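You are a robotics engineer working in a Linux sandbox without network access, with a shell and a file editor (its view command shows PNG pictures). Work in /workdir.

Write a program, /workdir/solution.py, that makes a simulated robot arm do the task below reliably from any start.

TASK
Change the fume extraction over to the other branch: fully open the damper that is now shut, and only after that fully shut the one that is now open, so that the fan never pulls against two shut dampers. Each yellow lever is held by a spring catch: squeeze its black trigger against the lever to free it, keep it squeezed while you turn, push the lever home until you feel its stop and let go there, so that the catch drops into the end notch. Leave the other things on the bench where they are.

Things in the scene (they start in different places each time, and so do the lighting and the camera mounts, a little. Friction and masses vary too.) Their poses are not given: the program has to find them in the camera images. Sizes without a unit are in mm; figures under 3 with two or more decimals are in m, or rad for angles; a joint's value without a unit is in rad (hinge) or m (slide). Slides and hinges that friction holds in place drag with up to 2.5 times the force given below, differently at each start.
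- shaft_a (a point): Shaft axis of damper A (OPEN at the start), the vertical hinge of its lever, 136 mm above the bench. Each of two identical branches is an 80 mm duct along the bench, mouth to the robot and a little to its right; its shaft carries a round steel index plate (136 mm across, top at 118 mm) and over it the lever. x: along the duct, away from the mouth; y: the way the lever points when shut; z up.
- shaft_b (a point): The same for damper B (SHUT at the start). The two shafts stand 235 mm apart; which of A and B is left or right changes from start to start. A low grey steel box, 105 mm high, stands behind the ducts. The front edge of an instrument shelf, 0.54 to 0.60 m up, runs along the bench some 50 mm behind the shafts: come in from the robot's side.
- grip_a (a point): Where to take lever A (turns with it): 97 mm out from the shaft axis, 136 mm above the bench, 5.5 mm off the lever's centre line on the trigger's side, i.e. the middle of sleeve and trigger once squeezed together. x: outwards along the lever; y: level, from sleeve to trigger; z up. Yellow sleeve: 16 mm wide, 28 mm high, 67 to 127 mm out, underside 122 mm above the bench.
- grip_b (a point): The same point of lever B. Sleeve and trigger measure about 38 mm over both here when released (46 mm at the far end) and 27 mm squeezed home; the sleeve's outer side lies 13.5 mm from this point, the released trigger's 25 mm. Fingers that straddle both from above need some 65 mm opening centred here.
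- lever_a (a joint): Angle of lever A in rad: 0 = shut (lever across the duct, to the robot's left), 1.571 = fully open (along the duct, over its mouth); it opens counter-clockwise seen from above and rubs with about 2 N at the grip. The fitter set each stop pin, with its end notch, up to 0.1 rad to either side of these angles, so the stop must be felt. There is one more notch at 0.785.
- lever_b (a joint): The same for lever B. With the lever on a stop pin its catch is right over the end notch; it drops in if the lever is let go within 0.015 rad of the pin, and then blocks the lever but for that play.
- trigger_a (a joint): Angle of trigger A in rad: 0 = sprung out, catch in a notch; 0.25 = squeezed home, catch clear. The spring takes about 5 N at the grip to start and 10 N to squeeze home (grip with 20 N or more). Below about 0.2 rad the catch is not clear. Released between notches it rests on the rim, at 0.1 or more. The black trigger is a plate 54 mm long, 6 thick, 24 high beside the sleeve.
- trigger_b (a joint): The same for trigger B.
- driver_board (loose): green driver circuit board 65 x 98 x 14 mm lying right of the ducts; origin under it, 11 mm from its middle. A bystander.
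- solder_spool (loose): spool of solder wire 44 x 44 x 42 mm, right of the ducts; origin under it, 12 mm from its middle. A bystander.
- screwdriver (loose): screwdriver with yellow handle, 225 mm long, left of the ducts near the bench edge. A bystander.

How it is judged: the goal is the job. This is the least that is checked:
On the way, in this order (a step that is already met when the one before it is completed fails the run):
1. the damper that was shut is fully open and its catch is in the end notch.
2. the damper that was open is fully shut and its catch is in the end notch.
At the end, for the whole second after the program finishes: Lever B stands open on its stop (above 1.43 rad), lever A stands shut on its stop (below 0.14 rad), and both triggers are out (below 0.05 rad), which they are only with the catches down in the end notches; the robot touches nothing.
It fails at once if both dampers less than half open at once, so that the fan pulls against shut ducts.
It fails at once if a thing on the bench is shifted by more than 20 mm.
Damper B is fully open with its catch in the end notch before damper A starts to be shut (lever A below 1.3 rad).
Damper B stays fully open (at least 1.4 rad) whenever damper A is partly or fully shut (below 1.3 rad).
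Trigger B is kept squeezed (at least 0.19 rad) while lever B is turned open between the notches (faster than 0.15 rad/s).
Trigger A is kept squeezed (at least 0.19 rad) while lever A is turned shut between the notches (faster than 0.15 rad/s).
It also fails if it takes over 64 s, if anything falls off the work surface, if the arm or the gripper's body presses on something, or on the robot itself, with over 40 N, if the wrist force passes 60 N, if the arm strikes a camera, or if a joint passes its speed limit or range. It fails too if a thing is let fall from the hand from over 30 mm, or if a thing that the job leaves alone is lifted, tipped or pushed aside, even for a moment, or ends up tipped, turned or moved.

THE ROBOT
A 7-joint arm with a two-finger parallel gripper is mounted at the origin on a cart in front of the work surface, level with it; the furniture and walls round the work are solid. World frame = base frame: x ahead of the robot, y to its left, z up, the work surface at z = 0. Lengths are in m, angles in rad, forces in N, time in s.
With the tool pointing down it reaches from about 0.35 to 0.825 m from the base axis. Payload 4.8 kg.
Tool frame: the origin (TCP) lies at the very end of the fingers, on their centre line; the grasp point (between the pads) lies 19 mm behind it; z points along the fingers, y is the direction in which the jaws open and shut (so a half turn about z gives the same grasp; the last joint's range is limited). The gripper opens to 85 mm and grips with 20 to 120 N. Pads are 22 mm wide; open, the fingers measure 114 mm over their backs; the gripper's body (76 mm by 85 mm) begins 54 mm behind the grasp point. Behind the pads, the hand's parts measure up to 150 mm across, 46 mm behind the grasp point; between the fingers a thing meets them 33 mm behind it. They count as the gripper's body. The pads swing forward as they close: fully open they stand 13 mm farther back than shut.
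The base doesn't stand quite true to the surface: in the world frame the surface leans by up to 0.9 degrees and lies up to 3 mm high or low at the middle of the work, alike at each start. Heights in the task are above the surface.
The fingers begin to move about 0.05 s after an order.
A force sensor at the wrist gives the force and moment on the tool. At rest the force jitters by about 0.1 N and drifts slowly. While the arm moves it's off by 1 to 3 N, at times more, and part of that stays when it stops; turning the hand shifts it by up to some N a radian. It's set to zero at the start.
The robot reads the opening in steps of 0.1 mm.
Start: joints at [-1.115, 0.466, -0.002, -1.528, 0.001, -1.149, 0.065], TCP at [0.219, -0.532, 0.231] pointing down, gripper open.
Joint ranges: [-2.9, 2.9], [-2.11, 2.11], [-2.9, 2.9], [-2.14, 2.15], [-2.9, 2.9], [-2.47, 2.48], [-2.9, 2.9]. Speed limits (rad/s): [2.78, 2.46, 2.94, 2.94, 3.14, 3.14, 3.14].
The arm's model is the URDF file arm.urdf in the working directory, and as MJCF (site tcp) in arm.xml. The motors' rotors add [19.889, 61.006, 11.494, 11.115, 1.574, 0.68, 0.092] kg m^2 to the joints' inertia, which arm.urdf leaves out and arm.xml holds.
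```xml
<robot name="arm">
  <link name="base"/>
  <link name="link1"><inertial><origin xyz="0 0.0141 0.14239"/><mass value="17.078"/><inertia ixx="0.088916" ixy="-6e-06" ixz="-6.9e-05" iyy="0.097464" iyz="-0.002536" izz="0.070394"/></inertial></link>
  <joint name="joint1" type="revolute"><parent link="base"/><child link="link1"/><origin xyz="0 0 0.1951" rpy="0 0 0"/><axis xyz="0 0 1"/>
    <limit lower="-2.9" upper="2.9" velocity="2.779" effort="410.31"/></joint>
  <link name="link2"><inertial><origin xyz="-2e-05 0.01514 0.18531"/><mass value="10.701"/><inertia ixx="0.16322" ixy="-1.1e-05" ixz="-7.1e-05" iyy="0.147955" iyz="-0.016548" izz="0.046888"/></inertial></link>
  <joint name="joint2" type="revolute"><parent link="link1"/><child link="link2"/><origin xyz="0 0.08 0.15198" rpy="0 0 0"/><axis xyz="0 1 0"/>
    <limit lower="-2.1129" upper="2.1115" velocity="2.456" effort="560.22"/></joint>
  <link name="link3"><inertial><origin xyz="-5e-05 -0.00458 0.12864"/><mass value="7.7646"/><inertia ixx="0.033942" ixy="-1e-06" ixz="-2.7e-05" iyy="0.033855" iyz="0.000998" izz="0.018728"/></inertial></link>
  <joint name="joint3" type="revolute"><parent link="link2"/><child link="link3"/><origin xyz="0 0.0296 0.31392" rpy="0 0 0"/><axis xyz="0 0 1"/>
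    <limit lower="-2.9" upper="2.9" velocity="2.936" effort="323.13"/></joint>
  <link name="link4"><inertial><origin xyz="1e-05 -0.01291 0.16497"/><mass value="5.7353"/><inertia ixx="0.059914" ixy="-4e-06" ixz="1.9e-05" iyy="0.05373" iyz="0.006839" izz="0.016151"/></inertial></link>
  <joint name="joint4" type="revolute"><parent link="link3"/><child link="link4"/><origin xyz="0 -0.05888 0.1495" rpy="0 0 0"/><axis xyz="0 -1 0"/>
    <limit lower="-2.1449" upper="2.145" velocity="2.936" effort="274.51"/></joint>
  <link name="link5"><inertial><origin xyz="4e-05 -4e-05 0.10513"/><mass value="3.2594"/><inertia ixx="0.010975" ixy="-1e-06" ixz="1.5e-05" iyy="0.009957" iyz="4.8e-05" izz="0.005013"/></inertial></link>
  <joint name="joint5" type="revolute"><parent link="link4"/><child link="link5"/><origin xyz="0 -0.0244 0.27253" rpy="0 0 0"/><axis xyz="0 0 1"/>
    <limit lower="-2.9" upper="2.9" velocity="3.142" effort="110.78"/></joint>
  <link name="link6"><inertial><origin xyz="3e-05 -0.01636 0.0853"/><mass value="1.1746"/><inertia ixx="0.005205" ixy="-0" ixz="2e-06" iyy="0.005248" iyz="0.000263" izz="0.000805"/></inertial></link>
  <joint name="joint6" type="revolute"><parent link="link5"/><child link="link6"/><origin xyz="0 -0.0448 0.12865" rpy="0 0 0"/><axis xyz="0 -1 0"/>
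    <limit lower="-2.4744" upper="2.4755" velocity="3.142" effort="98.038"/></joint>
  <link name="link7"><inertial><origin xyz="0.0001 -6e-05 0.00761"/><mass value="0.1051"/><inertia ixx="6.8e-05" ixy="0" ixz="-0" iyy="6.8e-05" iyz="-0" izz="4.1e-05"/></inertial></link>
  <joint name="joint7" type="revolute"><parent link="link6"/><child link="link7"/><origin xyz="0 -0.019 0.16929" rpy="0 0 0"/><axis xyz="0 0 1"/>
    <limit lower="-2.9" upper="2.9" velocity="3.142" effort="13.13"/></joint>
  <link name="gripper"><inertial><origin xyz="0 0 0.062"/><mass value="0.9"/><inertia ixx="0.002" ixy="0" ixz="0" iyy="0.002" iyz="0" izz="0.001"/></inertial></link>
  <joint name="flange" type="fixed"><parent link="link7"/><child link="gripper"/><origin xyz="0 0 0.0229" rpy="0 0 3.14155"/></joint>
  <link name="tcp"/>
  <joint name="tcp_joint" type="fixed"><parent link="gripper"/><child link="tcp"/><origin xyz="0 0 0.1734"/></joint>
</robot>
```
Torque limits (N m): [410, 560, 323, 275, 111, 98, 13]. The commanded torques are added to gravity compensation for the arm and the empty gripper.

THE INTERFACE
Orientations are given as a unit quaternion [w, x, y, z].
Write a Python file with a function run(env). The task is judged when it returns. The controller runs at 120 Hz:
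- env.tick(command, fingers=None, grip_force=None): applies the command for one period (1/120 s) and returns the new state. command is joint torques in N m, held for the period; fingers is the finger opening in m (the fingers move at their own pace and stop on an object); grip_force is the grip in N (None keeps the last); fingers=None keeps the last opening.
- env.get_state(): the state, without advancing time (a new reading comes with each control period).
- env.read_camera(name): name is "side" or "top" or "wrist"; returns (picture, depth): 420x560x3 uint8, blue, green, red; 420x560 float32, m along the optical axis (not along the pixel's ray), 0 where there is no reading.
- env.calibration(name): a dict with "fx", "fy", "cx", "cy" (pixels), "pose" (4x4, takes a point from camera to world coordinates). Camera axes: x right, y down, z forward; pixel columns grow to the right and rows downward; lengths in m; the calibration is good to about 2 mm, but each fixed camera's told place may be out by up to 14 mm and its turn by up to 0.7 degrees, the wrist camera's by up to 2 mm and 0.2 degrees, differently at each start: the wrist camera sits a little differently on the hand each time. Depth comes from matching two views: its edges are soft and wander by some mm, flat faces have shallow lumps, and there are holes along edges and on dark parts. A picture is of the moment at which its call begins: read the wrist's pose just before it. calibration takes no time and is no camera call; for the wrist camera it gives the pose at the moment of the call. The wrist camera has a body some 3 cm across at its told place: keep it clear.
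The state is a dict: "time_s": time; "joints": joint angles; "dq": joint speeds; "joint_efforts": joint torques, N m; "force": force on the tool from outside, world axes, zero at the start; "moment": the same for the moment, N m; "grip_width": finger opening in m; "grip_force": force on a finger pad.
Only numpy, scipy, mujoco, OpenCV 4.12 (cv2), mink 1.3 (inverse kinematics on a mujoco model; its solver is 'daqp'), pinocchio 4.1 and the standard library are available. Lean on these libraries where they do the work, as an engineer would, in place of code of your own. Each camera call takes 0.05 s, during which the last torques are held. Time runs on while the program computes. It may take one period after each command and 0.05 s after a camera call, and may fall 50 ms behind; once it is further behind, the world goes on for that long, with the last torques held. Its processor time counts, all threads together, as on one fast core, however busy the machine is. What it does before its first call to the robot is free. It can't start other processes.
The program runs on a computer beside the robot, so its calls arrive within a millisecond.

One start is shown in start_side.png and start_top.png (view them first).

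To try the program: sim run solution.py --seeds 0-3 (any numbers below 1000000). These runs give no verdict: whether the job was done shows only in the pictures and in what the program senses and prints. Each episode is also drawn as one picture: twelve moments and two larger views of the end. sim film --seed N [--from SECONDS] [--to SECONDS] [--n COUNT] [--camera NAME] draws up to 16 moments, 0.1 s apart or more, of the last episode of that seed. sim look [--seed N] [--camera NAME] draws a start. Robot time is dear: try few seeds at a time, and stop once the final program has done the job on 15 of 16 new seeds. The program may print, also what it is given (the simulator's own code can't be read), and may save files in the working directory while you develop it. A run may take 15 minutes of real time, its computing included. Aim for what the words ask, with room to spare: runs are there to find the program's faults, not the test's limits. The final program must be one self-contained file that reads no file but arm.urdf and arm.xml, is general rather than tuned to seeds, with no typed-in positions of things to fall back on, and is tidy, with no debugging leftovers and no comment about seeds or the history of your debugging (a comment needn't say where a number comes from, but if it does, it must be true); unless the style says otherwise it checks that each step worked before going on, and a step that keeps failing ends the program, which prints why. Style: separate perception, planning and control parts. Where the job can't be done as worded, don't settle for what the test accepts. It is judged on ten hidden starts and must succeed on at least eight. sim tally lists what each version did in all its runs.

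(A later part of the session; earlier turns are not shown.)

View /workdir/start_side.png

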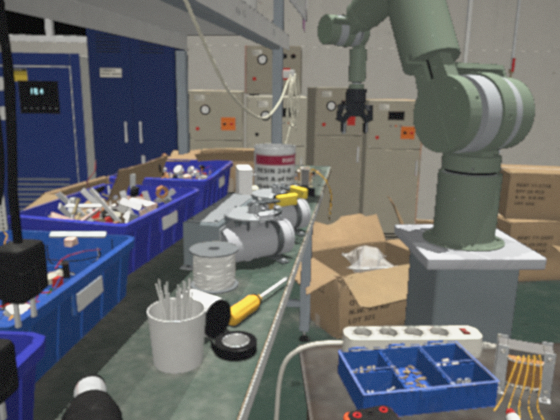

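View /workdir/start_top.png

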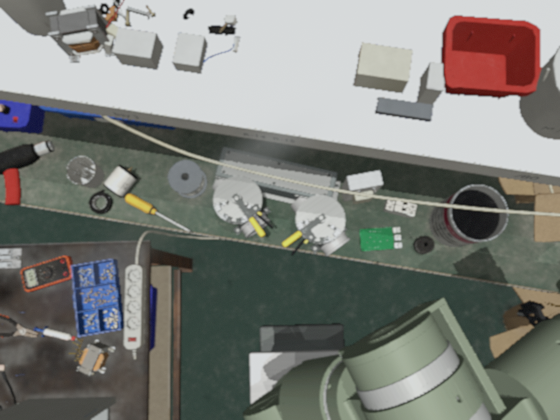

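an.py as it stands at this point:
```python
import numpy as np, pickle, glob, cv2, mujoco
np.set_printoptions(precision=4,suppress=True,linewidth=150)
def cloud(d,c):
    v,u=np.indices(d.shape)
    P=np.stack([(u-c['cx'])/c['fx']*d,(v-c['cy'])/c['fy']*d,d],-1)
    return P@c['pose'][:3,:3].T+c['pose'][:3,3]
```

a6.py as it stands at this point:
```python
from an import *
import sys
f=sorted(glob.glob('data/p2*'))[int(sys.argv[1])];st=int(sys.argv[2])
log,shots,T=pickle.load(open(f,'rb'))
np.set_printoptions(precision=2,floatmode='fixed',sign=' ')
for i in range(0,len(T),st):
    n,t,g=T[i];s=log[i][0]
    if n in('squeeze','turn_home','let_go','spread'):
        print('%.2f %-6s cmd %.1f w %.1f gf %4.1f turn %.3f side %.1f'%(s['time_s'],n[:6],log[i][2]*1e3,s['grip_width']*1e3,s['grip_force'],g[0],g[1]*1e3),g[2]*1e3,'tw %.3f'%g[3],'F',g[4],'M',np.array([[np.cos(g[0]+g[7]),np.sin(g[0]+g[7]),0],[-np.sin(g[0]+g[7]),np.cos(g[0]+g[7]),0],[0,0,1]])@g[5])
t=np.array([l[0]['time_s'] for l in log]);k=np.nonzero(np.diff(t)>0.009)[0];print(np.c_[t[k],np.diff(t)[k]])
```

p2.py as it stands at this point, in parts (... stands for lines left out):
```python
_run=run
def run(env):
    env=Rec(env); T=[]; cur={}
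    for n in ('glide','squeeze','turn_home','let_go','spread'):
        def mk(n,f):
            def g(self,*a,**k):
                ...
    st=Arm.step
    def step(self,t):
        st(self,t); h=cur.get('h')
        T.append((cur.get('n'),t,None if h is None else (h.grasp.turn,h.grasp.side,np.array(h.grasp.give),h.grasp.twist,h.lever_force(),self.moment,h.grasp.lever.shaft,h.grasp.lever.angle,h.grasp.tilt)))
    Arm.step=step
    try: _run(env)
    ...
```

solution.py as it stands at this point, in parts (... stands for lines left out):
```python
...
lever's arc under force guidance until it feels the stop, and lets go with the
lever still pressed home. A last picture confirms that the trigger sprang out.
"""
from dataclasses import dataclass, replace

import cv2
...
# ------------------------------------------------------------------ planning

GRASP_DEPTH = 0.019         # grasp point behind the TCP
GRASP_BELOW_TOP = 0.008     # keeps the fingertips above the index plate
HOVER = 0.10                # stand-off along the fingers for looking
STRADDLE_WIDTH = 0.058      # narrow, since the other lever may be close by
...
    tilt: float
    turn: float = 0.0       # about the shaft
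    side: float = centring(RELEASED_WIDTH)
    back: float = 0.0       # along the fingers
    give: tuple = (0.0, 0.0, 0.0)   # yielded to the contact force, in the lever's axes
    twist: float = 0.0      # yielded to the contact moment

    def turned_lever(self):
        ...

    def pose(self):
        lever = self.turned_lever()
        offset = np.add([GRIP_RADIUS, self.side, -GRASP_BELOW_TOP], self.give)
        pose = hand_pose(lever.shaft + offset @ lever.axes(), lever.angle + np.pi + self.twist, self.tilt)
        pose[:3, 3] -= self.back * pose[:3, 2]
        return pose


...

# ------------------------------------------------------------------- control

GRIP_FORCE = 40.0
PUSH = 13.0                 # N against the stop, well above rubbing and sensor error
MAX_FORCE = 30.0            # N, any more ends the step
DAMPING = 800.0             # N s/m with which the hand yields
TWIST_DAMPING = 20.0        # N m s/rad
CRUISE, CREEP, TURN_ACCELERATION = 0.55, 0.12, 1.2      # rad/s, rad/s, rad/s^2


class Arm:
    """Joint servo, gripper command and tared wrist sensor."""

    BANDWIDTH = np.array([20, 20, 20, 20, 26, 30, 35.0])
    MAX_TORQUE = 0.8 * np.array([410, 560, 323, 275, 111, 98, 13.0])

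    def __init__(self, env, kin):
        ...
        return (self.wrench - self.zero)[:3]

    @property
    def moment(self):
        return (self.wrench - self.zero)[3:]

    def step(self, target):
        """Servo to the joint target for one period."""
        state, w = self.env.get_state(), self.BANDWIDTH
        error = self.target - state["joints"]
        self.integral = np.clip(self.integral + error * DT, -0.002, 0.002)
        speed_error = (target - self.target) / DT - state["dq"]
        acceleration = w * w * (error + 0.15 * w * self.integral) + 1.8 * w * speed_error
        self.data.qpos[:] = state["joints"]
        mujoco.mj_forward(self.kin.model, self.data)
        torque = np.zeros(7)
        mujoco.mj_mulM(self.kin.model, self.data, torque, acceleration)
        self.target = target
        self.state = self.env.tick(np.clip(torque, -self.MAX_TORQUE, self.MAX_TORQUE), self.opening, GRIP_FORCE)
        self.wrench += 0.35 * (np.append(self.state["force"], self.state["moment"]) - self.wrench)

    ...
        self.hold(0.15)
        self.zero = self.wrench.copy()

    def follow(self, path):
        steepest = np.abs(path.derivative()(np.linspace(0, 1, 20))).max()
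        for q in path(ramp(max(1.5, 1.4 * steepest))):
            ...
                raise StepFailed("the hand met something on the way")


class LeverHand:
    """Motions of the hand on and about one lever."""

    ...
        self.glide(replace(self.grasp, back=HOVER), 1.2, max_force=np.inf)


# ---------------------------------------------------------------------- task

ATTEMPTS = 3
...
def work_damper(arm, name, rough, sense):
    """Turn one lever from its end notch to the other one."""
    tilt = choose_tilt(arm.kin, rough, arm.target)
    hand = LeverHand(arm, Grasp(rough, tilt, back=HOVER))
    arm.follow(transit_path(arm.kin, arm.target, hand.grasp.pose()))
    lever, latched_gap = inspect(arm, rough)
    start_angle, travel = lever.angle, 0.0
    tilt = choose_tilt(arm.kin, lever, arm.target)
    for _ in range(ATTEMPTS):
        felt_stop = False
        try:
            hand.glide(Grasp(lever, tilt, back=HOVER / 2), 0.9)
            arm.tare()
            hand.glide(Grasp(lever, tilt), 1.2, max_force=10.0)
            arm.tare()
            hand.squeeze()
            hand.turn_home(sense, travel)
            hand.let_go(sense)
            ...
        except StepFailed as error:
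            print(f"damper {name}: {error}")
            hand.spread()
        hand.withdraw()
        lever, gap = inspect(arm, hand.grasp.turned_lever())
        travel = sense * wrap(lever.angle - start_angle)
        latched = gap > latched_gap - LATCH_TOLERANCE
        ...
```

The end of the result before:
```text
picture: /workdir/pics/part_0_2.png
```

View /workdir/pics/part_0_2.png

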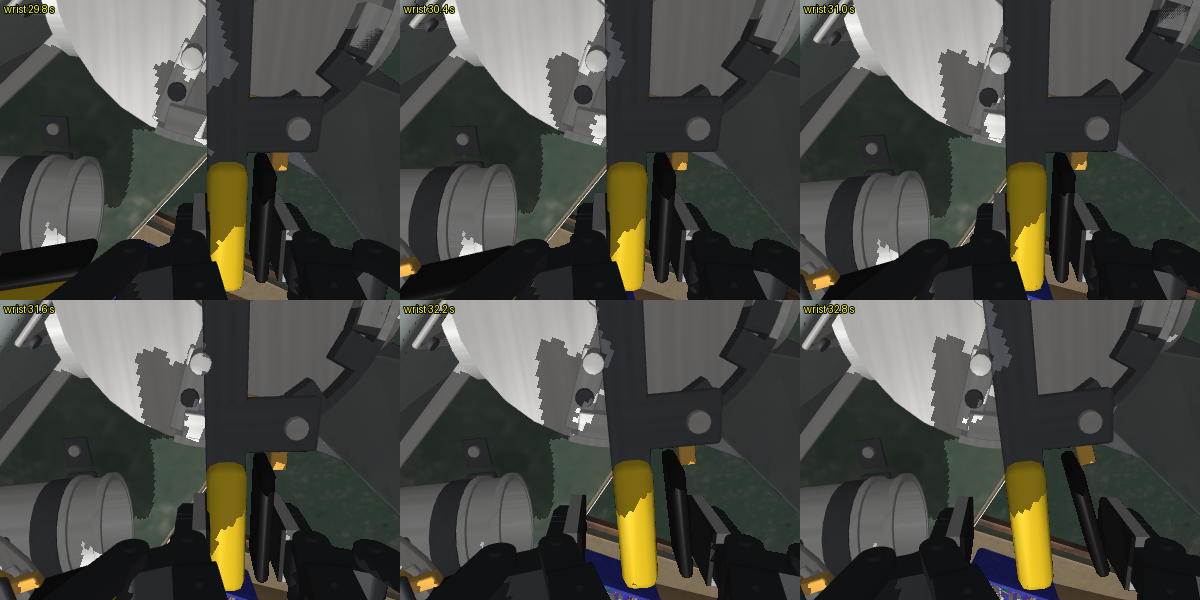

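```bash
cd /workdir; cat > a8.py <<'E'
from an import *
from solution import *
from scipy.signal import savgol_filter as sg
kin=Kinematics()
for f in sorted(glob.glob('data/p1*')):
    log,shots,T=pickle.load(open(f,'rb'))
    q=np.array([l[0]['joints'] for l in log]);dq=np.array([l[0]['dq'] for l in log]);tau=np.array([l[1] for l in log])
    qdd=sg(dq,15,2,deriv=1,delta=DT,axis=0);tau=sg(tau,15,2,axis=0)
    m=kin.model;m.opt.gravity[:]=0;d=mujoco.MjData(m);R=[]
    for i in range(len(q)):
        d.qpos[:]=q[i];d.qvel[:]=dq[i];d.qacc[:]=qdd[i];mujoco.mj_inverse(m,d);R.append(tau[i]-d.qfrc_inverse)
    R=np.array(R)
    for j in range(7):
        k=(abs(dq[:,j])>0.02)
        if k.sum()>20:
            X=np.c_[np.sign(dq[k,j]),dq[k,j]];c=np.linalg.lstsq(X,R[k,j],rcond=None)[0];print(j,c,end='; ')
    print()
E
python3 a8.py
python3 - <<'E'
s=open('solution.py').read()
def rep(a,b):
    global s
    assert s.count(a)==1,a
    s=s.replace(a,b)
rep('''GRASP_BELOW_TOP''' + ''' = 0.008 ''','''PAD_SWING, FULL_OPENING = 0.013, 0.085          # the pads draw back as they open
GRASP_BELOW_TOP = 0.008 ''')
rep('''    back: float = 0.0       # along the fingers
''','''    back: float = 0.0       # along the fingers
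    width: float = STRADDLE_WIDTH
''')
rep('''        pose[:3, 3] -= self.back * pose[:3, 2]
''','''        pose[:3, 3] += (PAD_SWING * (self.width / FULL_OPENING) ** 2 - self.back) * pose[:3, 2]
''')
rep("import dataclass, replace","import dataclass")
i=s.index('GRIP_FORCE = 40.0');j=s.index('class Arm:')
s=s[:i]+'''GRIP_FORCE = 40.0
SENSOR_DEPTH = 0.1734       # wrist sensor behind the TCP
RUBBING = 4.0               # N at the grip, assumed until it has been measured
STOP_FORCE = 7.0            # N over the rubbing that tells the stop
HOLD_FORCE = 6.0            # N that keeps the lever home while the trigger comes out
MAX_FORCE = 30.0            # N, any more ends the step
DAMPING = 800.0             # N s/m with which the hand yields
TWIST_DAMPING = 15.0        # N m s/rad
CRUISE, CREEP = 0.55, 0.12  # rad/s, far from the stop and near it
TURN_ACCELERATION = 1.2     # rad/s^2


'''+s[j:]
rep('''    BANDWIDTH = np.array([20, 20, 20, 20, 26, 30, 35.0])
''','''    BANDWIDTH = np.array([26, 26, 26, 28, 36, 40, 42.0])
    DRY_FRICTION = np.array([17, 26, 0, 18, 6.2, 4.6, 0.58])
    VISCOUS_FRICTION = np.array([20, 35, 0, 27, 4.2, 2.7, 0.28])
''')
rep('''        speed_error = (target - self.target) / DT - state["dq"]
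        acceleration = w * w * (error + 0.15 * w * self.integral) + 1.8 * w * speed_error
''','''        speed = (target - self.target) / DT
        acceleration = w * w * (error + 0.1 * w * self.integral) + 1.7 * w * (speed - state["dq"])
''')
rep('''        self.target = target
        self.state = self.env.tick''','''        torque += self.DRY_FRICTION * np.tanh(speed / 0.01) + self.VISCOUS_FRICTION * speed
        self.target = target
        self.state = self.env.tick''')
rep('''    @property
    def moment(self):
        return (self.wrench - self.zero)[3:]
''','''    def moment_about(self, point):
        sensor = self.data.site("tcp").xpos - SENSOR_DEPTH * self.data.site("tcp").xmat[2::3]
        return (self.wrench - self.zero)[3:] + np.cross(sensor - point, self.force)
''')
i=s.index('class LeverHand:');j=s.index('# ---------------------------------------------------------------------- task')
s=s[:i]+'''def beyond(value, dead_band):
    return value - np.clip(value, -dead_band, dead_band)


class LeverHand:
    """Motions of the hand on and about one lever."""

    def __init__(self, arm, grasp):
        self.arm, self.grasp = arm, grasp

    def lever_force(self):
        """Force on the hand in the lever's axes."""
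        return self.grasp.turned_lever().axes() @ self.arm.force

    def resistance(self, sense):
        """The lever's moment against turning, as a force at the grip."""
        return -sense * self.arm.moment_about(self.grasp.lever.shaft)[2] / GRIP_RADIUS

    def track(self):
        self.grasp.width = self.grasp.width + 0.5 * (self.arm.state["grip_width"] - self.grasp.width)
        self.arm.track(self.grasp.pose())

    def comply(self, sideways=False):
        """One period in which the hand yields to the loads that do not turn the lever."""
        grasp, force = self.grasp, self.lever_force()
        if np.linalg.norm(force) > MAX_FORCE:
            raise StepFailed("the lever resists too much")
        shift = beyond(force, 1.5) * [1, sideways, 1] * DT / DAMPING
        grasp.give = np.clip(grasp.give + shift, -0.008, 0.008)
        lever = grasp.turned_lever()
        couple = self.arm.moment_about(lever.shaft + GRIP_RADIUS * heading(lever.angle))[2]
        grasp.twist = np.clip(grasp.twist + beyond(couple, 0.1) * DT / TWIST_DAMPING, -0.1, 0.1)
        self.track()

    def slide(self, back, seconds, max_force=np.inf):
        """Move along the fingers to the stand-off `back`."""
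        start = self.grasp.back
        for s in ramp(seconds):
            self.grasp.back = start + s * (back - start)
            self.track()
            if np.linalg.norm(self.arm.force) > max_force:
                raise StepFailed("the fingers met something beside the lever")

    def straddle(self):
        """Lower the open fingers on either side of sleeve and trigger."""
        self.arm.tare()
        self.slide(0.0, 1.2, max_force=10.0)
        self.arm.tare()

    def squeeze(self):
        """Close on sleeve and trigger, shifting the hand so that the sleeve stays where it is."""
        for s in ramp(1.6):
            self.arm.opening = STRADDLE_WIDTH + s * (SQUEEZED_WIDTH - 0.008 - STRADDLE_WIDTH)
            self.grasp.side = centring(min(self.grasp.width, RELEASED_WIDTH))
            self.comply(sideways=True)
        self.arm.opening = 0.0
        for _ in ramp(0.2):
            self.comply()
        self.check_squeezed()

    def check_squeezed(self):
        width = self.arm.state["grip_width"]
        if not SQUEEZED_WIDTH - 0.004 < width < SQUEEZED_WIDTH + 0.001:
            raise StepFailed(f"the trigger is not squeezed home (fingers at {1000 * width:.1f} mm)")

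    def turn_home(self, sense, done):
        """Turn until the stop is felt; `done` is the part of the travel already made."""
        speed, pressed, rubbing = 0.0, 0.0, RUBBING
        for _ in ramp(12.0):
            travel = done + sense * self.grasp.turn
            resistance = self.resistance(sense)
            free_run = max(MIN_TRAVEL - 0.06 - travel, 0.0)
            if free_run > 0:
                rubbing = np.clip(rubbing + (resistance - rubbing) * DT / 0.4, 1.0, 8.0)
            pressed = pressed + DT if resistance > rubbing + STOP_FORCE - 1.5 else 0.0
            if pressed > 0.25 or travel > MAX_TRAVEL + 0.1:
                break
            limit = min(CRUISE, np.sqrt(CREEP ** 2 + TURN_ACCELERATION * free_run))
            wanted = limit * np.clip((rubbing + STOP_FORCE - resistance) / 4.0, 0, 1)
            speed = min(speed + TURN_ACCELERATION * DT, wanted)
            self.grasp.turn += sense * speed * DT
            self.comply()
            self.check_squeezed()
        if pressed <= 0.25 or travel < MIN_TRAVEL - 0.06:
            raise StepFailed(f"no stop felt where one should be (turned {travel:.2f} rad)")

    def let_go(self, sense):
        """Let the trigger out while the lever stays on its stop, then free both fingers.

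        The trigger's spring pushes the lever towards shut. On the shut stop that
        holds it home; on the open stop the pad on the sleeve has to keep pushing.
        """
        if sense == OPEN:
            grasp = self.grasp
            width, side = grasp.width, grasp.side
            for s in ramp(1.6):
                self.arm.opening = width + s * (RELEASED_WIDTH + 0.005 - width)
                side += (HOLD_FORCE - self.resistance(OPEN)) * DT / DAMPING
                grasp.side = side + (grasp.width - width) / 2
                self.track()
        self.spread()

    def spread(self):
        """Open to the straddle, centred on sleeve and released trigger."""
        width, side = self.grasp.width, self.grasp.side
        for s in np.append(ramp(1.4), np.ones(15)):
            self.arm.opening = width + s * (STRADDLE_WIDTH - width)
            self.grasp.side = side + s * (centring(RELEASED_WIDTH) - side)
            self.track()


'''+s[j:]
rep('''    def follow(self, path):''','''    def glide(self, pose, seconds):
        """Move the hand straight to a pose nearby."""
        start, end = mink.SE3.from_matrix(self.kin.forward(self.target)), mink.SE3.from_matrix(pose)
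        for s in ramp(seconds):
            self.track(start.interpolate(end, min(s, 1.0)).as_matrix())

    def follow(self, path):''')
rep('''    hand = LeverHand(arm, Grasp(rough, tilt, back=HOVER))
    arm.follow(transit_path(arm.kin, arm.target, hand.grasp.pose()))
''','''    arm.follow(transit_path(arm.kin, arm.target, Grasp(rough, tilt, back=HOVER).pose()))
''')
rep('''        felt_stop = False
        try:
            hand.glide(Grasp(lever, tilt, back=HOVER / 2), 0.9)
            arm.tare()
            hand.glide(Grasp(lever, tilt), 1.2, max_force=10.0)
            arm.tare()
''','''        hand = LeverHand(arm, Grasp(lever, tilt, back=HOVER / 2))
        arm.glide(hand.grasp.pose(), 0.9)
        felt_stop = False
        try:
            hand.straddle()
''')
rep("        hand.withdraw()\n","        hand.slide(HOVER, 1.2)\n")
open('solution.py','w').write(s)
E
sed -i "s/'glide','squeeze'/'slide','squeeze'/; s/self.moment,h/self.moment_about(h.grasp.lever.shaft+0.097*heading(h.grasp.lever.angle+h.grasp.turn)),h/; s/h.grasp.tilt)))/h.grasp.tilt,h.resistance(1))))/" p2.py
sed -i "s/'M',np.array.*g\[5\])$/'Mz %.2f res %.1f'%(g[5][2],g[9]))/" a6.py
cat solution.py devlib.py p2.py > probe2.py; sim run probe2.py --seeds 4; python3 a6.py -1 14
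```

```text
0 [21.1864 20.3597]; 1 [31.3851 37.0732]; 3 [22.6892 26.6185]; 4 [7.6337 4.2108]; 5 [5.7375 2.3116]; 6 [0.7145 0.2814]; 
0 [21.1707 20.3933]; 1 [31.3153 36.8648]; 3 [22.6406 26.7654]; 4 [7.6452 4.0059]; 5 [5.7327 2.366 ]; 6 [0.7144 0.2815]; 
seed 4: ran (35.19 s, 0.14 s of it while the program computed)
  peaks (forces smoothed over 0.04 s; joint_speed as a share of its limit): {'wrist_N': 12.41, 'joint_speed': 0.48}
  printed:
    damper B: turned 1.681 rad, trigger gap 29.0 mm (29.4 mm at first)
    damper A: turned 1.534 rad, trigger gap 29.7 mm (29.5 mm at first)
    changed over: B is latched open, A is latched shut
    data/p2_1799214521044.pkl
seed 4 drawn, picture: /workdir/pics/film_7_4.png
1 run
6.64 squeez cmd 58.0 w 58.0 gf  0.0 turn 0.000 side 13.0 [ 0.00  0.00  0.00] tw 0.000 F [ 0.06 -0.01  0.09] Mz -0.00 res 0.0
6.76 squeez cmd 57.6 w 57.8 gf  0.0 turn 0.000 side 13.0 [ 0.00  0.00  0.00] tw 0.000 F [ 0.06 -0.04 -0.06] Mz 0.00 res 0.0
6.88 squeez cmd 56.2 w 57.0 gf  0.0 turn 0.000 side 13.0 [ 0.00  0.00  0.00] tw 0.000 F [-0.04 -0.04 -0.02] Mz -0.00 res 0.1
6.99 squeez cmd 53.7 w 55.2 gf  0.0 turn 0.000 side 13.0 [ 0.00  0.00  0.00] tw 0.000 F [-0.03 -0.03 -0.00] Mz -0.00 res 0.1
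7.11 squeez cmd 50.1 w 52.1 gf  0.0 turn 0.000 side 13.0 [ 0.00  0.00  0.00] tw 0.000 F [ 0.00  0.13 -0.07] Mz 0.00 res -0.1
7.22 squeez cmd 45.5 w 48.0 gf  0.0 turn 0.000 side 13.0 [ 0.00  0.00  0.00] tw 0.000 F [ 0.00 -0.22 -0.13] Mz -0.01 res 0.3
7.34 squeez cmd 40.4 w 43.1 gf  0.0 turn 0.000 side 13.0 [ 0.00  0.00  0.00] tw 0.000 F [ 0.11 -0.61  0.00] Mz -0.03 res 0.9
7.46 squeez cmd 35.1 w 37.9 gf  3.5 turn 0.000 side 11.5 [ 0.04 -0.13 -0.26] tw 0.000 F [ 3.33  1.15 -4.95] Mz -0.00 res -1.1
7.58 squeez cmd 30.1 w 32.8 gf  4.4 turn 0.000 side 8.9 [ 0.42 -0.00 -0.62] tw 0.000 F [ 4.22  2.73 -3.53] Mz -0.04 res -2.3
7.69 squeez cmd 25.7 w 28.1 gf  7.1 turn 0.000 side 6.5 [ 0.61  0.14 -0.94] tw 0.000 F [-0.53  1.70 -3.31] Mz 0.06 res -2.3
7.81 squeez cmd 22.4 w 26.0 gf 39.9 turn 0.000 side 5.0 [ 0.30  0.34 -1.06] tw -0.000 F [-5.64  4.92  0.19] Mz -0.33 res -1.5
7.92 squeez cmd 20.3 w 26.0 gf 40.5 turn 0.000 side 5.0 [-0.38  0.65 -1.16] tw -0.002 F [-5.73  1.23 -3.02] Mz -0.33 res 2.1
8.04 squeez cmd 19.2 w 26.0 gf 41.6 turn 0.000 side 5.0 [-0.81  0.61 -1.17] tw -0.003 F [-2.96 -2.59  3.43] Mz -0.13 res 3.9
8.16 squeez cmd 19.0 w 26.0 gf 41.6 turn 0.000 side 5.0 [-1.08  0.39 -0.57] tw -0.003 F [-4.42 -3.29  5.12] Mz -0.04 res 3.8
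8.28 squeez cmd 0.0 w 26.0 gf 41.5 turn 0.000 side 5.0 [-1.16  0.34 -0.33] tw -0.003 F [-1.48 -3.75  0.86] Mz -0.02 res 4.0
8.39 turn_h cmd 0.0 w 26.0 gf 41.4 turn 0.000 side 5.0 [-1.16  0.34 -0.33] tw -0.003 F [-1.56 -3.79  0.60] Mz -0.02 res 4.0
8.51 turn_h cmd 0.0 w 26.0 gf 41.8 turn 0.010 side 5.0 [-1.36  0.34 -0.76] tw -0.004 F [-2.40 -2.08  1.74] Mz -0.16 res 3.7
8.62 turn_h cmd 0.0 w 26.0 gf 41.7 turn 0.036 side 5.0 [-1.67  0.34 -0.56] tw -0.004 F [-0.12 -2.92  0.84] Mz -0.05 res 3.5
8.74 turn_h cmd 0.0 w 26.0 gf 41.3 turn 0.079 side 5.0 [-1.08  0.34 -0.42] tw -0.004 F [ 4.31 -4.01 -1.77] Mz -0.02 res 4.2
8.86 turn_h cmd 0.0 w 26.0 gf 41.3 turn 0.138 side 5.0 [-0.66  0.34 -0.47] tw -0.004 F [ 3.43 -4.76 -1.50] Mz 0.07 res 4.1
8.97 turn_h cmd 0.0 w 26.0 gf 41.2 turn 0.202 side 5.0 [-0.67  0.34 -0.62] tw -0.003 F [-5.51 -6.50 -2.82] Mz 0.15 res 5.0
9.09 turn_h cmd 0.0 w 26.0 gf 41.3 turn 0.266 side 5.0 [-0.82  0.34 -0.65] tw -0.003 F [-2.23 -5.40  1.18] Mz 0.16 res 3.7
9.21 turn_h cmd 0.0 w 26.0 gf 41.4 turn 0.330 side 5.0 [-0.87  0.34 -0.61] tw -0.003 F [-0.53 -5.76  2.30] Mz 0.17 res 4.1
9.32 turn_h cmd 0.0 w 26.0 gf 41.2 turn 0.394 side 5.0 [-0.89  0.34 -0.58] tw -0.002 F [-0.41 -6.02  1.54] Mz 0.19 res 4.1
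9.44 turn_h cmd 0.0 w 26.0 gf 41.1 turn 0.458 side 5.0 [-0.89  0.34 -0.57] tw -0.001 F [-0.02 -6.65  1.22] Mz 0.20 res 4.6
9.56 turn_h cmd 0.0 w 26.0 gf 41.0 turn 0.522 side 5.0 [-0.89  0.34 -0.53] tw -0.000 F [-0.71 -6.37  1.62] Mz 0.24 res 3.9
9.68 turn_h cmd 0.0 w 26.0 gf 40.9 turn 0.587 side 5.0 [-0.94  0.34 -0.51] tw 0.001 F [-2.48 -6.68  1.21] Mz 0.25 res 4.1
9.79 turn_h cmd 0.0 w 26.0 gf 40.7 turn 0.651 side 5.0 [-0.92  0.34 -0.49] tw 0.002 F [ 3.72 -6.36  0.44] Mz 0.28 res 3.5
9.91 turn_h cmd 0.0 w 26.0 gf 40.5 turn 0.715 side 5.0 [-0.84  0.34 -0.56] tw 0.003 F [-0.04 -5.68 -1.73] Mz 0.25 res 3.1
10.03 turn_h cmd 0.0 w 25.9 gf 40.4 turn 0.779 side 5.0 [-0.84  0.34 -0.56] tw 0.005 F [-1.84 -5.56 -0.79] Mz 0.24 res 3.1
10.14 turn_h cmd 0.0 w 25.9 gf 40.4 turn 0.843 side 5.0 [-0.88  0.34 -0.61] tw 0.006 F [-2.38 -6.08 -0.21] Mz 0.21 res 3.9
10.26 turn_h cmd 0.0 w 25.9 gf 40.3 turn 0.908 side 5.0 [-1.00  0.34 -0.61] tw 0.006 F [-1.69 -6.88 -0.74] Mz 0.21 res 4.7
10.38 turn_h cmd 0.0 w 25.9 gf 40.2 turn 0.972 side 5.0 [-1.08  0.34 -0.61] tw 0.007 F [-1.90 -6.15 -1.54] Mz 0.22 res 3.9
10.49 turn_h cmd 0.0 w 25.9 gf 40.1 turn 1.036 side 5.0 [-1.18  0.34 -0.63] tw 0.008 F [-1.94 -5.90 -1.68] Mz 0.22 res 3.6
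10.61 turn_h cmd 0.0 w 25.9 gf 40.1 turn 1.099 side 5.0 [-1.27  0.34 -0.66] tw 0.009 F [-1.73 -5.96 -1.33] Mz 0.24 res 3.5
10.72 turn_h cmd 0.0 w 25.9 gf 39.9 turn 1.156 side 5.0 [-1.31  0.34 -0.69] tw 0.010 F [-1.21 -5.49 -2.53] Mz 0.23 res 3.1
10.84 turn_h cmd 0.0 w 25.9 gf 40.2 turn 1.204 side 5.0 [-1.31  0.34 -0.79] tw 0.011 F [-1.60 -5.06  1.45] Mz 0.20 res 3.0
10.96 turn_h cmd 0.0 w 25.9 gf 40.3 turn 1.244 side 5.0 [-1.67  0.34 -0.65] tw 0.012 F [-3.56 -5.76  2.89] Mz 0.20 res 3.7
11.07 turn_h cmd 0.0 w 25.9 gf 40.0 turn 1.276 side 5.0 [-1.81  0.34 -0.52] tw 0.012 F [-2.08 -5.49 -0.71] Mz 0.15 res 4.0
11.19 turn_h cmd 0.0 w 25.9 gf 39.8 turn 1.300 side 5.0 [-1.80  0.34 -0.46] tw 0.013 F [ 1.30 -4.09 -1.27] Mz 0.09 res 3.1
11.31 turn_h cmd 0.0 w 25.9 gf 39.8 turn 1.316 side 5.0 [-1.73  0.34 -0.46] tw 0.013 F [ 1.65 -4.11 -1.49] Mz 0.05 res 3.6
11.43 turn_h cmd 0.0 w 25.9 gf 39.6 turn 1.330 side 5.0 [-1.64  0.34 -0.58] tw 0.013 F [ 3.08 -4.70 -2.82] Mz 0.08 res 3.9
11.54 turn_h cmd 0.0 w 25.9 gf 39.6 turn 1.344 side 5.0 [-1.53  0.34 -0.67] tw 0.013 F [ 2.95 -4.64 -3.57] Mz 0.08 res 3.8
11.66 turn_h cmd 0.0 w 25.9 gf 39.6 turn 1.358 side 5.0 [-1.43  0.34 -0.84] tw 0.013 F [ 0.61 -4.67 -4.49] Mz 0.12 res 3.5
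11.78 turn_h cmd 0.0 w 25.9 gf 39.5 turn 1.372 side 5.0 [-1.36  0.34 -1.19] tw 0.013 F [-0.01 -4.69 -4.55] Mz 0.13 res 3.3
11.89 turn_h cmd 0.0 w 25.9 gf 39.8 turn 1.386 side 5.0 [-1.34  0.34 -1.38] tw 0.013 F [-0.44 -4.65 -2.59] Mz 0.13 res 3.3
12.01 turn_h cmd 0.0 w 25.9 gf 39.9 turn 1.400 side 5.0 [-1.34  0.34 -1.40] tw 0.013 F [-1.19 -4.40  0.79] Mz 0.14 res 2.9
12.12 turn_h cmd 0.0 w 25.9 gf 40.0 turn 1.414 side 5.0 [-1.34  0.34 -1.35] tw 0.014 F [-1.45 -4.48  1.27] Mz 0.12 res 3.2
12.24 turn_h cmd 0.0 w 25.9 gf 40.0 turn 1.428 side 5.0 [-1.37  0.34 -1.28] tw 0.014 F [-2.04 -4.82  0.88] Mz 0.11 res 3.7
12.36 turn_h cmd 0.0 w 25.9 gf 39.8 turn 1.442 side 5.0 [-1.45  0.34 -1.19] tw 0.014 F [-2.41 -4.37  0.45] Mz 0.10 res 3.3
12.47 turn_h cmd 0.0 w 25.9 gf 39.8 turn 1.456 side 5.0 [-1.52  0.34 -1.13] tw 0.014 F [-2.10 -4.34  0.38] Mz 0.10 res 3.3
12.59 turn_h cmd 0.0 w 25.9 gf 39.8 turn 1.470 side 5.0 [-1.57  0.34 -1.10] tw 0.014 F [-1.94 -4.39  1.04] Mz 0.10 res 3.3
12.71 turn_h cmd 0.0 w 25.9 gf 39.9 turn 1.484 side 5.0 [-1.63  0.34 -1.08] tw 0.014 F [-1.72 -4.35  1.05] Mz 0.09 res 3.4
12.82 turn_h cmd 0.0 w 25.9 gf 39.8 turn 1.498 side 5.0 [-1.66  0.34 -1.07] tw 0.014 F [-1.95 -4.11  0.68] Mz 0.10 res 3.0
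12.94 turn_h cmd 0.0 w 25.9 gf 39.8 turn 1.512 side 5.0 [-1.69  0.34 -1.07] tw 0.014 F [-1.26 -4.01  0.22] Mz 0.08 res 3.2
13.06 turn_h cmd 0.0 w 25.9 gf 39.8 turn 1.526 side 5.0 [-1.73  0.34 -1.07] tw 0.014 F [-1.33 -4.21  0.46] Mz 0.08 res 3.4
13.18 turn_h cmd 0.0 w 25.9 gf 39.7 turn 1.540 side 5.0 [-1.76  0.34 -1.07] tw 0.014 F [-1.77 -4.17 -0.88] Mz 0.09 res 3.3
13.29 turn_h cmd 0.0 w 25.9 gf 39.6 turn 1.554 side 5.0 [-1.79  0.34 -1.07] tw 0.014 F [-1.62 -4.53 -0.71] Mz 0.06 res 3.9
13.41 turn_h cmd 0.0 w 25.9 gf 39.6 turn 1.568 side 5.0 [-1.80  0.34 -1.08] tw 0.014 F [-1.70 -4.48 -1.87] Mz 0.06 res 3.8
13.53 turn_h cmd 0.0 w 25.9 gf 39.6 turn 1.582 side 5.0 [-1.82  0.34 -1.10] tw 0.014 F [-1.26 -3.99 -1.47] Mz 0.06 res 3.3
13.64 turn_h cmd 0.0 w 25.9 gf 39.7 turn 1.596 side 5.0 [-1.82  0.34 -1.13] tw 0.014 F [-1.38 -4.57 -1.22] Mz 0.07 res 3.8
13.76 turn_h cmd 0.0 w 25.9 gf 39.6 turn 1.610 side 5.0 [-1.83  0.34 -1.15] tw 0.014 F [-1.32 -4.13 -1.48] Mz 0.10 res 3.1
13.88 turn_h cmd 0.0 w 25.9 gf 39.6 turn 1.624 side 5.0 [-1.83  0.34 -1.18] tw 0.014 F [-1.53 -4.00 -2.00] Mz 0.10 res 3.0
13.99 turn_h cmd 0.0 w 25.9 gf 39.6 turn 1.638 side 5.0 [-1.84  0.34 -1.20] tw 0.014 F [-1.73 -4.28 -1.79] Mz 0.09 res 3.3
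14.11 turn_h cmd 0.0 w 25.9 gf 39.9 turn 1.652 side 5.0 [-1.86  0.34 -1.21] tw 0.014 F [-1.97 -4.83 -1.60] Mz 0.09 res 3.9
14.22 turn_h cmd 0.0 w 25.9 gf 40.5 turn 1.666 side 5.0 [-1.88  0.34 -1.21] tw 0.014 F [-1.52 -7.24 -1.35] Mz 0.04 res 6.8
14.34 turn_h cmd 0.0 w 25.9 gf 41.0 turn 1.675 side 5.0 [-1.91  0.34 -1.22] tw 0.014 F [-1.39 -9.85 -1.91] Mz 0.07 res 9.2
14.46 turn_h cmd 0.0 w 25.9 gf 41.2 turn 1.679 side 5.0 [-1.91  0.34 -1.24] tw 0.014 F [  0.31 -10.23  -0.85] Mz 0.05 res 9.7
14.57 turn_h cmd 0.0 w 25.9 gf 41.4 turn 1.680 side 5.0 [-1.91  0.34 -1.24] tw 0.014 F [  0.53 -10.39   0.54] Mz 0.00 res 10.4
14.69 let_go cmd 26.0 w 25.9 gf 41.4 turn 1.680 side 4.5 [-1.91  0.34 -1.24] tw 0.014 F [  0.52 -10.38   0.64] Mz 0.00 res 10.4
14.81 let_go cmd 26.3 w 25.9 gf 40.5 turn 1.680 side 4.2 [-1.91  0.34 -1.24] tw 0.014 F [ 1.84 -6.11 -0.02] Mz -0.04 res 6.5
14.93 let_go cmd 27.3 w 26.8 gf 14.5 turn 1.680 side 4.8 [-1.91  0.34 -1.24] tw 0.014 F [ 0.60 -3.29 -4.83] Mz -0.07 res 4.0
15.04 let_go cmd 28.9 w 28.0 gf 10.1 turn 1.680 side 5.5 [-1.91  0.34 -1.24] tw 0.014 F [ 1.85 -5.70 -1.57] Mz 0.02 res 5.5
15.16 let_go cmd 31.0 w 29.9 gf  8.4 turn 1.680 side 6.3 [-1.91  0.34 -1.24] tw 0.014 F [ 2.99 -4.99 -0.53] Mz 0.00 res 5.0
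15.28 let_go cmd 33.6 w 32.3 gf  9.4 turn 1.680 side 7.6 [-1.91  0.34 -1.24] tw 0.014 F [ 3.36 -6.37  0.88] Mz 0.03 res 6.0
15.39 let_go cmd 36.5 w 35.0 gf  8.0 turn 1.680 side 9.0 [-1.91  0.34 -1.24] tw 0.014 F [ 4.45 -6.76  3.48] Mz 0.07 res 6.0
15.51 let_go cmd 39.3 w 37.9 gf  7.5 turn 1.680 side 10.3 [-1.91  0.34 -1.24] tw 0.014 F [ 5.01 -7.83  5.31] Mz 0.13 res 6.5
15.62 let_go cmd 41.9 w 40.6 gf  6.4 turn 1.680 side 11.7 [-1.91  0.34 -1.24] tw 0.014 F [ 4.28 -9.38  6.16] Mz 0.20 res 7.4
15.74 let_go cmd 44.1 w 43.1 gf  3.9 turn 1.680 side 12.8 [-1.91  0.34 -1.24] tw 0.014 F [ 3.07 -7.37  5.57] Mz 0.11 res 6.3
15.86 let_go cmd 45.6 w 44.9 gf  3.4 turn 1.680 side 13.6 [-1.91  0.34 -1.24] tw 0.014 F [ 1.18 -7.05  6.70] Mz 0.08 res 6.3
15.97 let_go cmd 46.6 w 46.2 gf  3.0 turn 1.680 side 14.2 [-1.91  0.34 -1.24] tw 0.014 F [-1.30 -6.57  5.60] Mz 0.05 res 6.0
16.09 let_go cmd 47.0 w 46.8 gf  2.9 turn 1.680 side 14.6 [-1.91  0.34 -1.24] tw 0.014 F [-2.18 -5.78  5.23] Mz 0.03 res 5.4
16.21 spread cmd 47.0 w 47.0 gf  3.6 turn 1.680 side 14.8 [-1.91  0.34 -1.24] tw 0.014 F [-2.18 -6.91  6.01] Mz 0.03 res 6.6
16.32 spread cmd 47.1 w 47.0 gf  3.0 turn 1.680 side 14.8 [-1.91  0.34 -1.24] tw 0.014 F [-2.48 -6.19  5.42] Mz 0.03 res 5.9
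16.44 spread cmd 47.5 w 47.3 gf  2.4 turn 1.680 side 14.7 [-1.91  0.34 -1.24] tw 0.014 F [-2.80 -5.04  3.36] Mz 0.01 res 4.9
16.56 spread cmd 48.3 w 47.9 gf  1.5 turn 1.680 side 14.6 [-1.91  0.34 -1.24] tw 0.014 F [-2.97 -3.21  0.87] Mz -0.00 res 3.2
16.68 spread cmd 49.5 w 48.8 gf  0.6 turn 1.680 side 14.4 [-1.91  0.34 -1.24] tw 0.014 F [-1.54 -1.24 -0.12] Mz -0.00 res 1.2
16.79 spread cmd 51.1 w 50.3 gf  0.0 turn 1.680 side 14.1 [-1.91  0.34 -1.24] tw 0.014 F [-0.56 -0.13 -0.17] Mz 0.01 res 0.1
16.91 spread cmd 52.8 w 51.8 gf  0.0 turn 1.680 side 13.9 [-1.91  0.34 -1.24] tw 0.014 F [-0.29  0.11 -0.16] Mz 0.01 res -0.2
17.02 spread cmd 54.4 w 53.5 gf  0.0 turn 1.680 side 13.6 [-1.91  0.34 -1.24] tw 0.014 F [-0.40  0.12 -0.15] Mz 0.02 res -0.3
17.14 spread cmd 55.9 w 55.2 gf  0.0 turn 1.680 side 13.3 [-1.91  0.34 -1.24] tw 0.014 F [-0.30 -0.09 -0.16] Mz 0.01 res 0.0
17.26 spread cmd 57.0 w 56.5 gf  0.0 turn 1.680 side 13.2 [-1.91  0.34 -1.24] tw 0.014 F [-0.41  0.22 -0.19] Mz 0.02 res -0.5
17.38 spread cmd 57.7 w 57.4 gf  0.0 turn 1.680 side 13.1 [-1.91  0.34 -1.24] tw 0.014 F [-0.46 -0.10 -0.19] Mz 0.01 res 0.0
17.49 spread cmd 58.0 w 57.8 gf  0.0 turn 1.680 side 13.0 [-1.91  0.34 -1.24] tw 0.014 F [-0.63  0.13 -0.24] Mz 0.02 res -0.3
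17.61 spread cmd 58.0 w 58.0 gf  0.0 turn 1.680 side 13.0 [-1.91  0.34 -1.24] tw 0.014 F [-0.71  0.22 -0.06] Mz 0.02 res -0.5
23.54 squeez cmd 58.0 w 58.0 gf  0.0 turn 0.000 side 13.0 [ 0.00  0.00  0.00] tw 0.000 F [ 0.03 -0.01 -0.06] Mz 0.01 res -0.1
23.66 squeez cmd 57.6 w 57.8 gf  0.0 turn 0.000 side 13.0 [ 0.00  0.00  0.00] tw 0.000 F [-0.01  0.05 -0.19] Mz 0.00 res -0.1
23.77 squeez cmd 56.4 w 57.1 gf  0.0 turn 0.000 side 13.0 [ 0.00  0.00  0.00] tw 0.000 F [-0.00  0.07 -0.15] Mz -0.00 res -0.1
23.89 squeez cmd 54.0 w 55.3 gf  0.0 turn 0.000 side 13.0 [ 0.00  0.00  0.00] tw 0.000 F [-0.01 -0.00 -0.13] Mz 0.01 res -0.1
24.01 squeez cmd 50.4 w 52.4 gf  0.0 turn 0.000 side 13.0 [ 0.00  0.00  0.00] tw 0.000 F [-0.01 -0.12 -0.24] Mz 0.01 res 0.0
24.12 squeez cmd 45.9 w 48.4 gf  0.0 turn 0.000 side 13.0 [ 0.00  0.00  0.00] tw 0.000 F [-0.23  0.02 -0.24] Mz 0.01 res -0.1
24.24 squeez cmd 40.8 w 43.4 gf  0.0 turn 0.000 side 13.0 [ 0.00  0.00  0.00] tw 0.000 F [ 0.02 -0.03 -0.45] Mz 0.01 res -0.1
24.36 squeez cmd 35.5 w 38.3 gf  5.9 turn 0.000 side 11.7 [ 0.13 -0.00 -0.03] tw 0.000 F [ 7.01 -2.31 -5.07] Mz -0.04 res 2.7
24.48 squeez cmd 30.4 w 33.1 gf  5.3 turn 0.000 side 9.1 [ 0.29 -0.07 -0.64] tw 0.000 F [-0.52  1.12 -1.10] Mz -0.07 res -0.4
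24.59 squeez cmd 26.0 w 28.3 gf  7.2 turn 0.000 side 6.6 [ 0.32 -0.01 -0.80] tw 0.000 F [-1.69  1.94 -3.86] Mz 0.05 res -2.5
24.71 squeez cmd 22.6 w 26.0 gf 39.8 turn 0.000 side 5.0 [ 0.14  0.25 -0.93] tw -0.000 F [ 2.36  5.20  0.52] Mz -0.32 res -1.9
24.82 squeez cmd 20.4 w 26.0 gf 40.2 turn 0.000 side 5.0 [ 0.15  0.53 -0.93] tw -0.002 F [-0.15  2.71  0.21] Mz -0.34 res 0.8
24.94 squeez cmd 19.3 w 26.0 gf 40.0 turn 0.000 side 5.0 [ 0.15  0.70 -0.93] tw -0.004 F [-0.08  2.76  1.88] Mz -0.29 res 0.2
25.06 squeez cmd 19.0 w 26.0 gf 40.3 turn 0.000 side 5.0 [ 0.15  0.76 -0.67] tw -0.005 F [-1.53  0.80  3.73] Mz -0.25 res 1.8
25.18 squeez cmd 0.0 w 26.0 gf 40.2 turn 0.000 side 5.0 [ 0.15  0.76 -0.35] tw -0.006 F [-1.44  0.84  3.74] Mz -0.21 res 1.4
25.29 squeez cmd 0.0 w 26.0 gf 40.2 turn 0.000 side 5.0 [ 0.15  0.76 -0.12] tw -0.007 F [-1.62  0.17  1.44] Mz -0.18 res 1.7
25.41 turn_h cmd 0.0 w 25.9 gf 39.8 turn -0.009 side 5.0 [ 0.13  0.76 -0.31] tw -0.007 F [ 0.84 -1.18 -9.67] Mz 0.36 res -2.5
25.52 turn_h cmd 0.0 w 25.9 gf 40.5 turn -0.034 side 5.0 [ 0.19  0.76 -0.76] tw -0.004 F [ 2.85 -0.60 -1.10] Mz 0.42 res -3.8
25.64 turn_h cmd 0.0 w 25.9 gf 40.7 turn -0.075 side 5.0 [ 0.22  0.76 -0.92] tw -0.002 F [-1.81  1.19  1.59] Mz 0.23 res -3.5
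25.76 turn_h cmd 0.0 w 25.9 gf 40.7 turn -0.133 side 5.0 [ 0.07  0.76 -0.87] tw -0.002 F [-2.10  2.78  2.55] Mz 0.09 res -3.7
25.88 turn_h cmd 0.0 w 25.9 gf 40.9 turn -0.197 side 5.0 [-0.17  0.76 -0.77] tw -0.002 F [-2.02  4.46  3.72] Mz -0.05 res -4.0
25.99 turn_h cmd 0.0 w 25.9 gf 41.0 turn -0.261 side 5.0 [-0.24  0.76 -0.59] tw -0.002 F [-0.68  4.75  3.74] Mz -0.11 res -3.6
26.11 turn_h cmd 0.0 w 25.9 gf 41.0 turn -0.325 side 5.0 [-0.37  0.76 -0.50] tw -0.002 F [-1.68  5.31  2.13] Mz -0.16 res -3.7
26.23 turn_h cmd 0.0 w 25.9 gf 40.9 turn -0.390 side 5.0 [-0.43  0.76 -0.39] tw -0.003 F [-1.68  5.21  1.31] Mz -0.17 res -3.5
26.34 turn_h cmd 0.0 w 25.9 gf 40.9 turn -0.454 side 5.0 [-0.49  0.76 -0.32] tw -0.003 F [-0.12  5.17  1.48] Mz -0.18 res -3.3
26.46 turn_h cmd 0.0 w 25.9 gf 40.9 turn -0.518 side 5.0 [-0.49  0.76 -0.27] tw -0.004 F [ 0.46  5.09  2.24] Mz -0.17 res -3.4
26.57 turn_h cmd 0.0 w 25.9 gf 41.0 turn -0.582 side 5.0 [-0.42  0.76 -0.26] tw -0.004 F [-2.31  5.43  1.94] Mz -0.16 res -3.8
26.69 turn_h cmd 0.0 w 25.9 gf 40.9 turn -0.646 side 5.0 [-0.84  0.76  0.23] tw -0.004 F [-0.76  4.62  4.41] Mz -0.13 res -3.3
26.81 turn_h cmd 0.0 w 25.9 gf 40.6 turn -0.710 side 5.0 [-0.95  0.76  0.18] tw -0.005 F [-1.27  4.81 -4.87] Mz -0.13 res -3.4
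26.93 turn_h cmd 0.0 w 25.9 gf 41.0 turn -0.775 side 5.0 [-0.94  0.76  0.07] tw -0.005 F [ 2.82  4.68  1.49] Mz -0.15 res -3.2
27.04 turn_h cmd 0.0 w 25.9 gf 41.1 turn -0.839 side 5.0 [-0.85  0.76  0.07] tw -0.005 F [ 2.63  4.91  1.47] Mz -0.16 res -3.2
27.16 turn_h cmd 0.0 w 25.9 gf 41.2 turn -0.903 side 5.0 [-0.72  0.76  0.08] tw -0.006 F [ 2.48  4.66  0.96] Mz -0.19 res -2.7
27.27 turn_h cmd 0.0 w 25.9 gf 41.1 turn -0.967 side 5.0 [-0.82  0.76  0.02] tw -0.006 F [-2.57  4.79 -1.85] Mz -0.13 res -3.5
27.39 turn_h cmd 0.0 w 25.9 gf 41.2 turn -1.031 side 5.0 [-1.23  0.76 -0.02] tw -0.006 F [-4.21  3.10 -1.33] Mz 0.01 res -3.2
27.51 turn_h cmd 0.0 w 25.9 gf 41.4 turn -1.095 side 5.0 [-1.55  0.76 -0.02] tw -0.006 F [-3.33  2.63 -0.70] Mz 0.09 res -3.6
27.62 turn_h cmd 0.0 w 25.9 gf 41.7 turn -1.152 side 5.0 [-1.66  0.76 -0.02] tw -0.006 F [-2.07  2.94  0.70] Mz 0.10 res -4.0
27.74 turn_h cmd 0.0 w 25.9 gf 41.7 turn -1.201 side 5.0 [-1.77  0.76 -0.02] tw -0.006 F [-2.37  1.91  0.30] Mz 0.17 res -3.7
27.86 turn_h cmd 0.0 w 25.9 gf 41.8 turn -1.242 side 5.0 [-1.79  0.76 -0.02] tw -0.006 F [-1.63  1.72  1.09] Mz 0.17 res -3.5
27.98 turn_h cmd 0.0 w 25.9 gf 41.9 turn -1.274 side 5.0 [-1.79  0.76 -0.02] tw -0.005 F [-1.08  1.58 -0.08] Mz 0.17 res -3.3
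28.09 turn_h cmd 0.0 w 25.9 gf 41.9 turn -1.299 side 5.0 [-1.79  0.76 -0.02] tw -0.004 F [ 0.26  1.36 -0.47] Mz 0.18 res -3.2
28.21 turn_h cmd 0.0 w 25.9 gf 41.9 turn -1.315 side 5.0 [-1.79  0.76 -0.02] tw -0.004 F [ 1.63  1.26 -1.16] Mz 0.20 res -3.3
28.32 turn_h cmd 0.0 w 25.9 gf 41.9 turn -1.329 side 5.0 [-1.79  0.76 -0.02] tw -0.003 F [ 0.89  1.71 -0.83] Mz 0.18 res -3.5
28.44 turn_h cmd 0.0 w 25.9 gf 42.0 turn -1.343 side 5.0 [-1.79  0.76 -0.02] tw -0.003 F [ 0.14  1.57 -0.24] Mz 0.14 res -3.0
28.56 turn_h cmd 0.0 w 25.9 gf 42.1 turn -1.357 side 5.0 [-1.81  0.76 -0.05] tw -0.002 F [-0.36  1.99  0.05] Mz 0.14 res -3.5
28.68 turn_h cmd 0.0 w 25.9 gf 41.9 turn -1.371 side 5.0 [-1.82  0.76 -0.05] tw -0.002 F [-3.00  1.86 -0.61] Mz 0.15 res -3.4
28.79 turn_h cmd 0.0 w 25.9 gf 42.1 turn -1.385 side 5.0 [-1.94  0.76 -0.06] tw -0.001 F [-2.25  1.28 -1.10] Mz 0.18 res -3.1
28.91 turn_h cmd 0.0 w 25.9 gf 42.1 turn -1.399 side 5.0 [-2.01  0.76 -0.06] tw -0.001 F [-1.52  1.51 -1.10] Mz 0.16 res -3.2
29.02 turn_h cmd 0.0 w 25.9 gf 42.1 turn -1.413 side 5.0 [-2.03  0.76 -0.06] tw -0.000 F [-1.54  1.70 -1.24] Mz 0.13 res -3.0
29.14 turn_h cmd 0.0 w 25.9 gf 42.1 turn -1.427 side 5.0 [-2.06  0.76 -0.06] tw -0.000 F [-1.49  1.50 -1.29] Mz 0.13 res -2.9
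29.26 turn_h cmd 0.0 w 25.9 gf 42.2 turn -1.441 side 5.0 [-2.08  0.76 -0.06] tw 0.000 F [-1.88  2.34 -1.59] Mz 0.12 res -3.6
29.38 turn_h cmd 0.0 w 25.9 gf 42.1 turn -1.455 side 5.0 [-2.12  0.76 -0.06] tw 0.000 F [-1.48  1.89 -1.43] Mz 0.15 res -3.4
29.49 turn_h cmd 0.0 w 25.9 gf 42.2 turn -1.469 side 5.0 [-2.13  0.76 -0.06] tw 0.001 F [-1.42  1.86 -0.81] Mz 0.12 res -3.1
29.61 turn_h cmd 0.0 w 25.9 gf 42.2 turn -1.483 side 5.0 [-2.15  0.76 -0.08] tw 0.001 F [-1.08  2.33 -1.64] Mz 0.12 res -3.5
29.73 turn_h cmd 0.0 w 25.9 gf 42.3 turn -1.497 side 5.0 [-2.15  0.76 -0.08] tw 0.001 F [-0.83  2.55 -0.39] Mz 0.08 res -3.3
29.84 turn_h cmd 0.0 w 25.9 gf 42.1 turn -1.511 side 5.0 [-2.17  0.76 -0.08] tw 0.001 F [-2.41  1.79 -1.51] Mz 0.15 res -3.4
29.96 turn_h cmd 0.0 w 25.9 gf 41.7 turn -1.525 side 5.0 [-2.19  0.76 -0.08] tw 0.001 F [-0.26  2.83 -1.44] Mz 0.20 res -4.9
30.07 turn_h cmd 0.0 w 25.9 gf 41.2 turn -1.538 side 5.0 [-2.20  0.76 -0.08] tw 0.002 F [-1.86  5.34 -0.77] Mz 0.22 res -7.6
30.19 turn_h cmd 0.0 w 25.9 gf 41.1 turn -1.545 side 5.0 [-2.20  0.76 -0.08] tw 0.003 F [ 1.28  6.13  1.14] Mz 0.27 res -8.9
30.31 turn_h cmd 0.0 w 25.9 gf 41.0 turn -1.549 side 5.0 [-2.20  0.76 -0.07] tw 0.005 F [ 1.21  7.04  2.08] Mz 0.25 res -9.6
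30.43 turn_h cmd 0.0 w 25.9 gf 40.8 turn -1.551 side 5.0 [-2.20  0.76 -0.04] tw 0.006 F [ 0.75  7.77  1.00] Mz 0.21 res -9.9
30.54 spread cmd 26.1 w 25.9 gf 40.9 turn -1.551 side 5.1 [-2.20  0.76 -0.04] tw 0.006 F [ 0.59  7.73  1.81] Mz 0.18 res -9.6
30.66 spread cmd 27.1 w 26.4 gf 27.4 turn -1.551 side 5.3 [-2.20  0.76 -0.04] tw 0.006 F [ 0.10  8.03  0.66] Mz 0.18 res -9.9
30.77 spread cmd 29.2 w 28.0 gf  4.0 turn -1.551 side 5.8 [-2.20  0.76 -0.04] tw 0.006 F [-0.27  8.58  3.27] Mz 0.03 res -8.9
30.89 spread cmd 32.7 w 30.7 gf  3.5 turn -1.551 side 6.7 [-2.20  0.76 -0.04] tw 0.006 F [-1.99  7.11  1.11] Mz 0.11 res -8.3
31.01 spread cmd 37.0 w 34.7 gf  3.2 turn -1.551 side 7.8 [-2.20  0.76 -0.04] tw 0.006 F [-5.01  6.40  1.46] Mz 0.20 res -8.4
31.12 spread cmd 42.0 w 39.4 gf  1.0 turn -1.551 side 9.0 [-2.20  0.76 -0.04] tw 0.006 F [-1.84  2.15  0.22] Mz 0.08 res -3.0
31.24 spread cmd 46.9 w 44.4 gf  2.2 turn -1.551 side 10.2 [-2.20  0.76 -0.04] tw 0.006 F [-3.57  3.99  2.23] Mz 0.15 res -5.5
31.36 spread cmd 51.3 w 49.1 gf  0.0 turn -1.551 side 11.3 [-2.20  0.76 -0.04] tw 0.006 F [-0.39  0.54 -0.24] Mz 0.01 res -0.7
31.48 spread cmd 54.7 w 53.0 gf  0.0 turn -1.551 side 12.2 [-2.20  0.76 -0.04] tw 0.006 F [ 0.29  0.33 -0.52] Mz -0.01 res -0.2
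31.59 spread cmd 56.9 w 55.9 gf  0.0 turn -1.551 side 12.7 [-2.20  0.76 -0.04] tw 0.006 F [ 0.01  0.59 -0.56] Mz -0.00 res -0.6
31.71 spread cmd 57.8 w 57.5 gf  0.0 turn -1.551 side 13.0 [-2.20  0.76 -0.04] tw 0.006 F [ 0.15  0.43 -0.39] Mz -0.01 res -0.3
31.82 spread cmd 58.0 w 58.0 gf  0.0 turn -1.551 side 13.0 [-2.20  0.76 -0.04] tw 0.006 F [ 0.03  0.36 -0.48] Mz -0.00 res -0.3
31.94 spread cmd 58.0 w 58.0 gf  0.0 turn -1.551 side 13.0 [-2.20  0.76 -0.04] tw 0.006 F [ 0.09  0.41 -0.50] Mz -0.00 res -0.4
[[  0.25   0.06]
 [  4.13   0.06]
 [ 19.17   0.06]
 [ 21.04   0.06]
 [ 33.40   0.06]]
```

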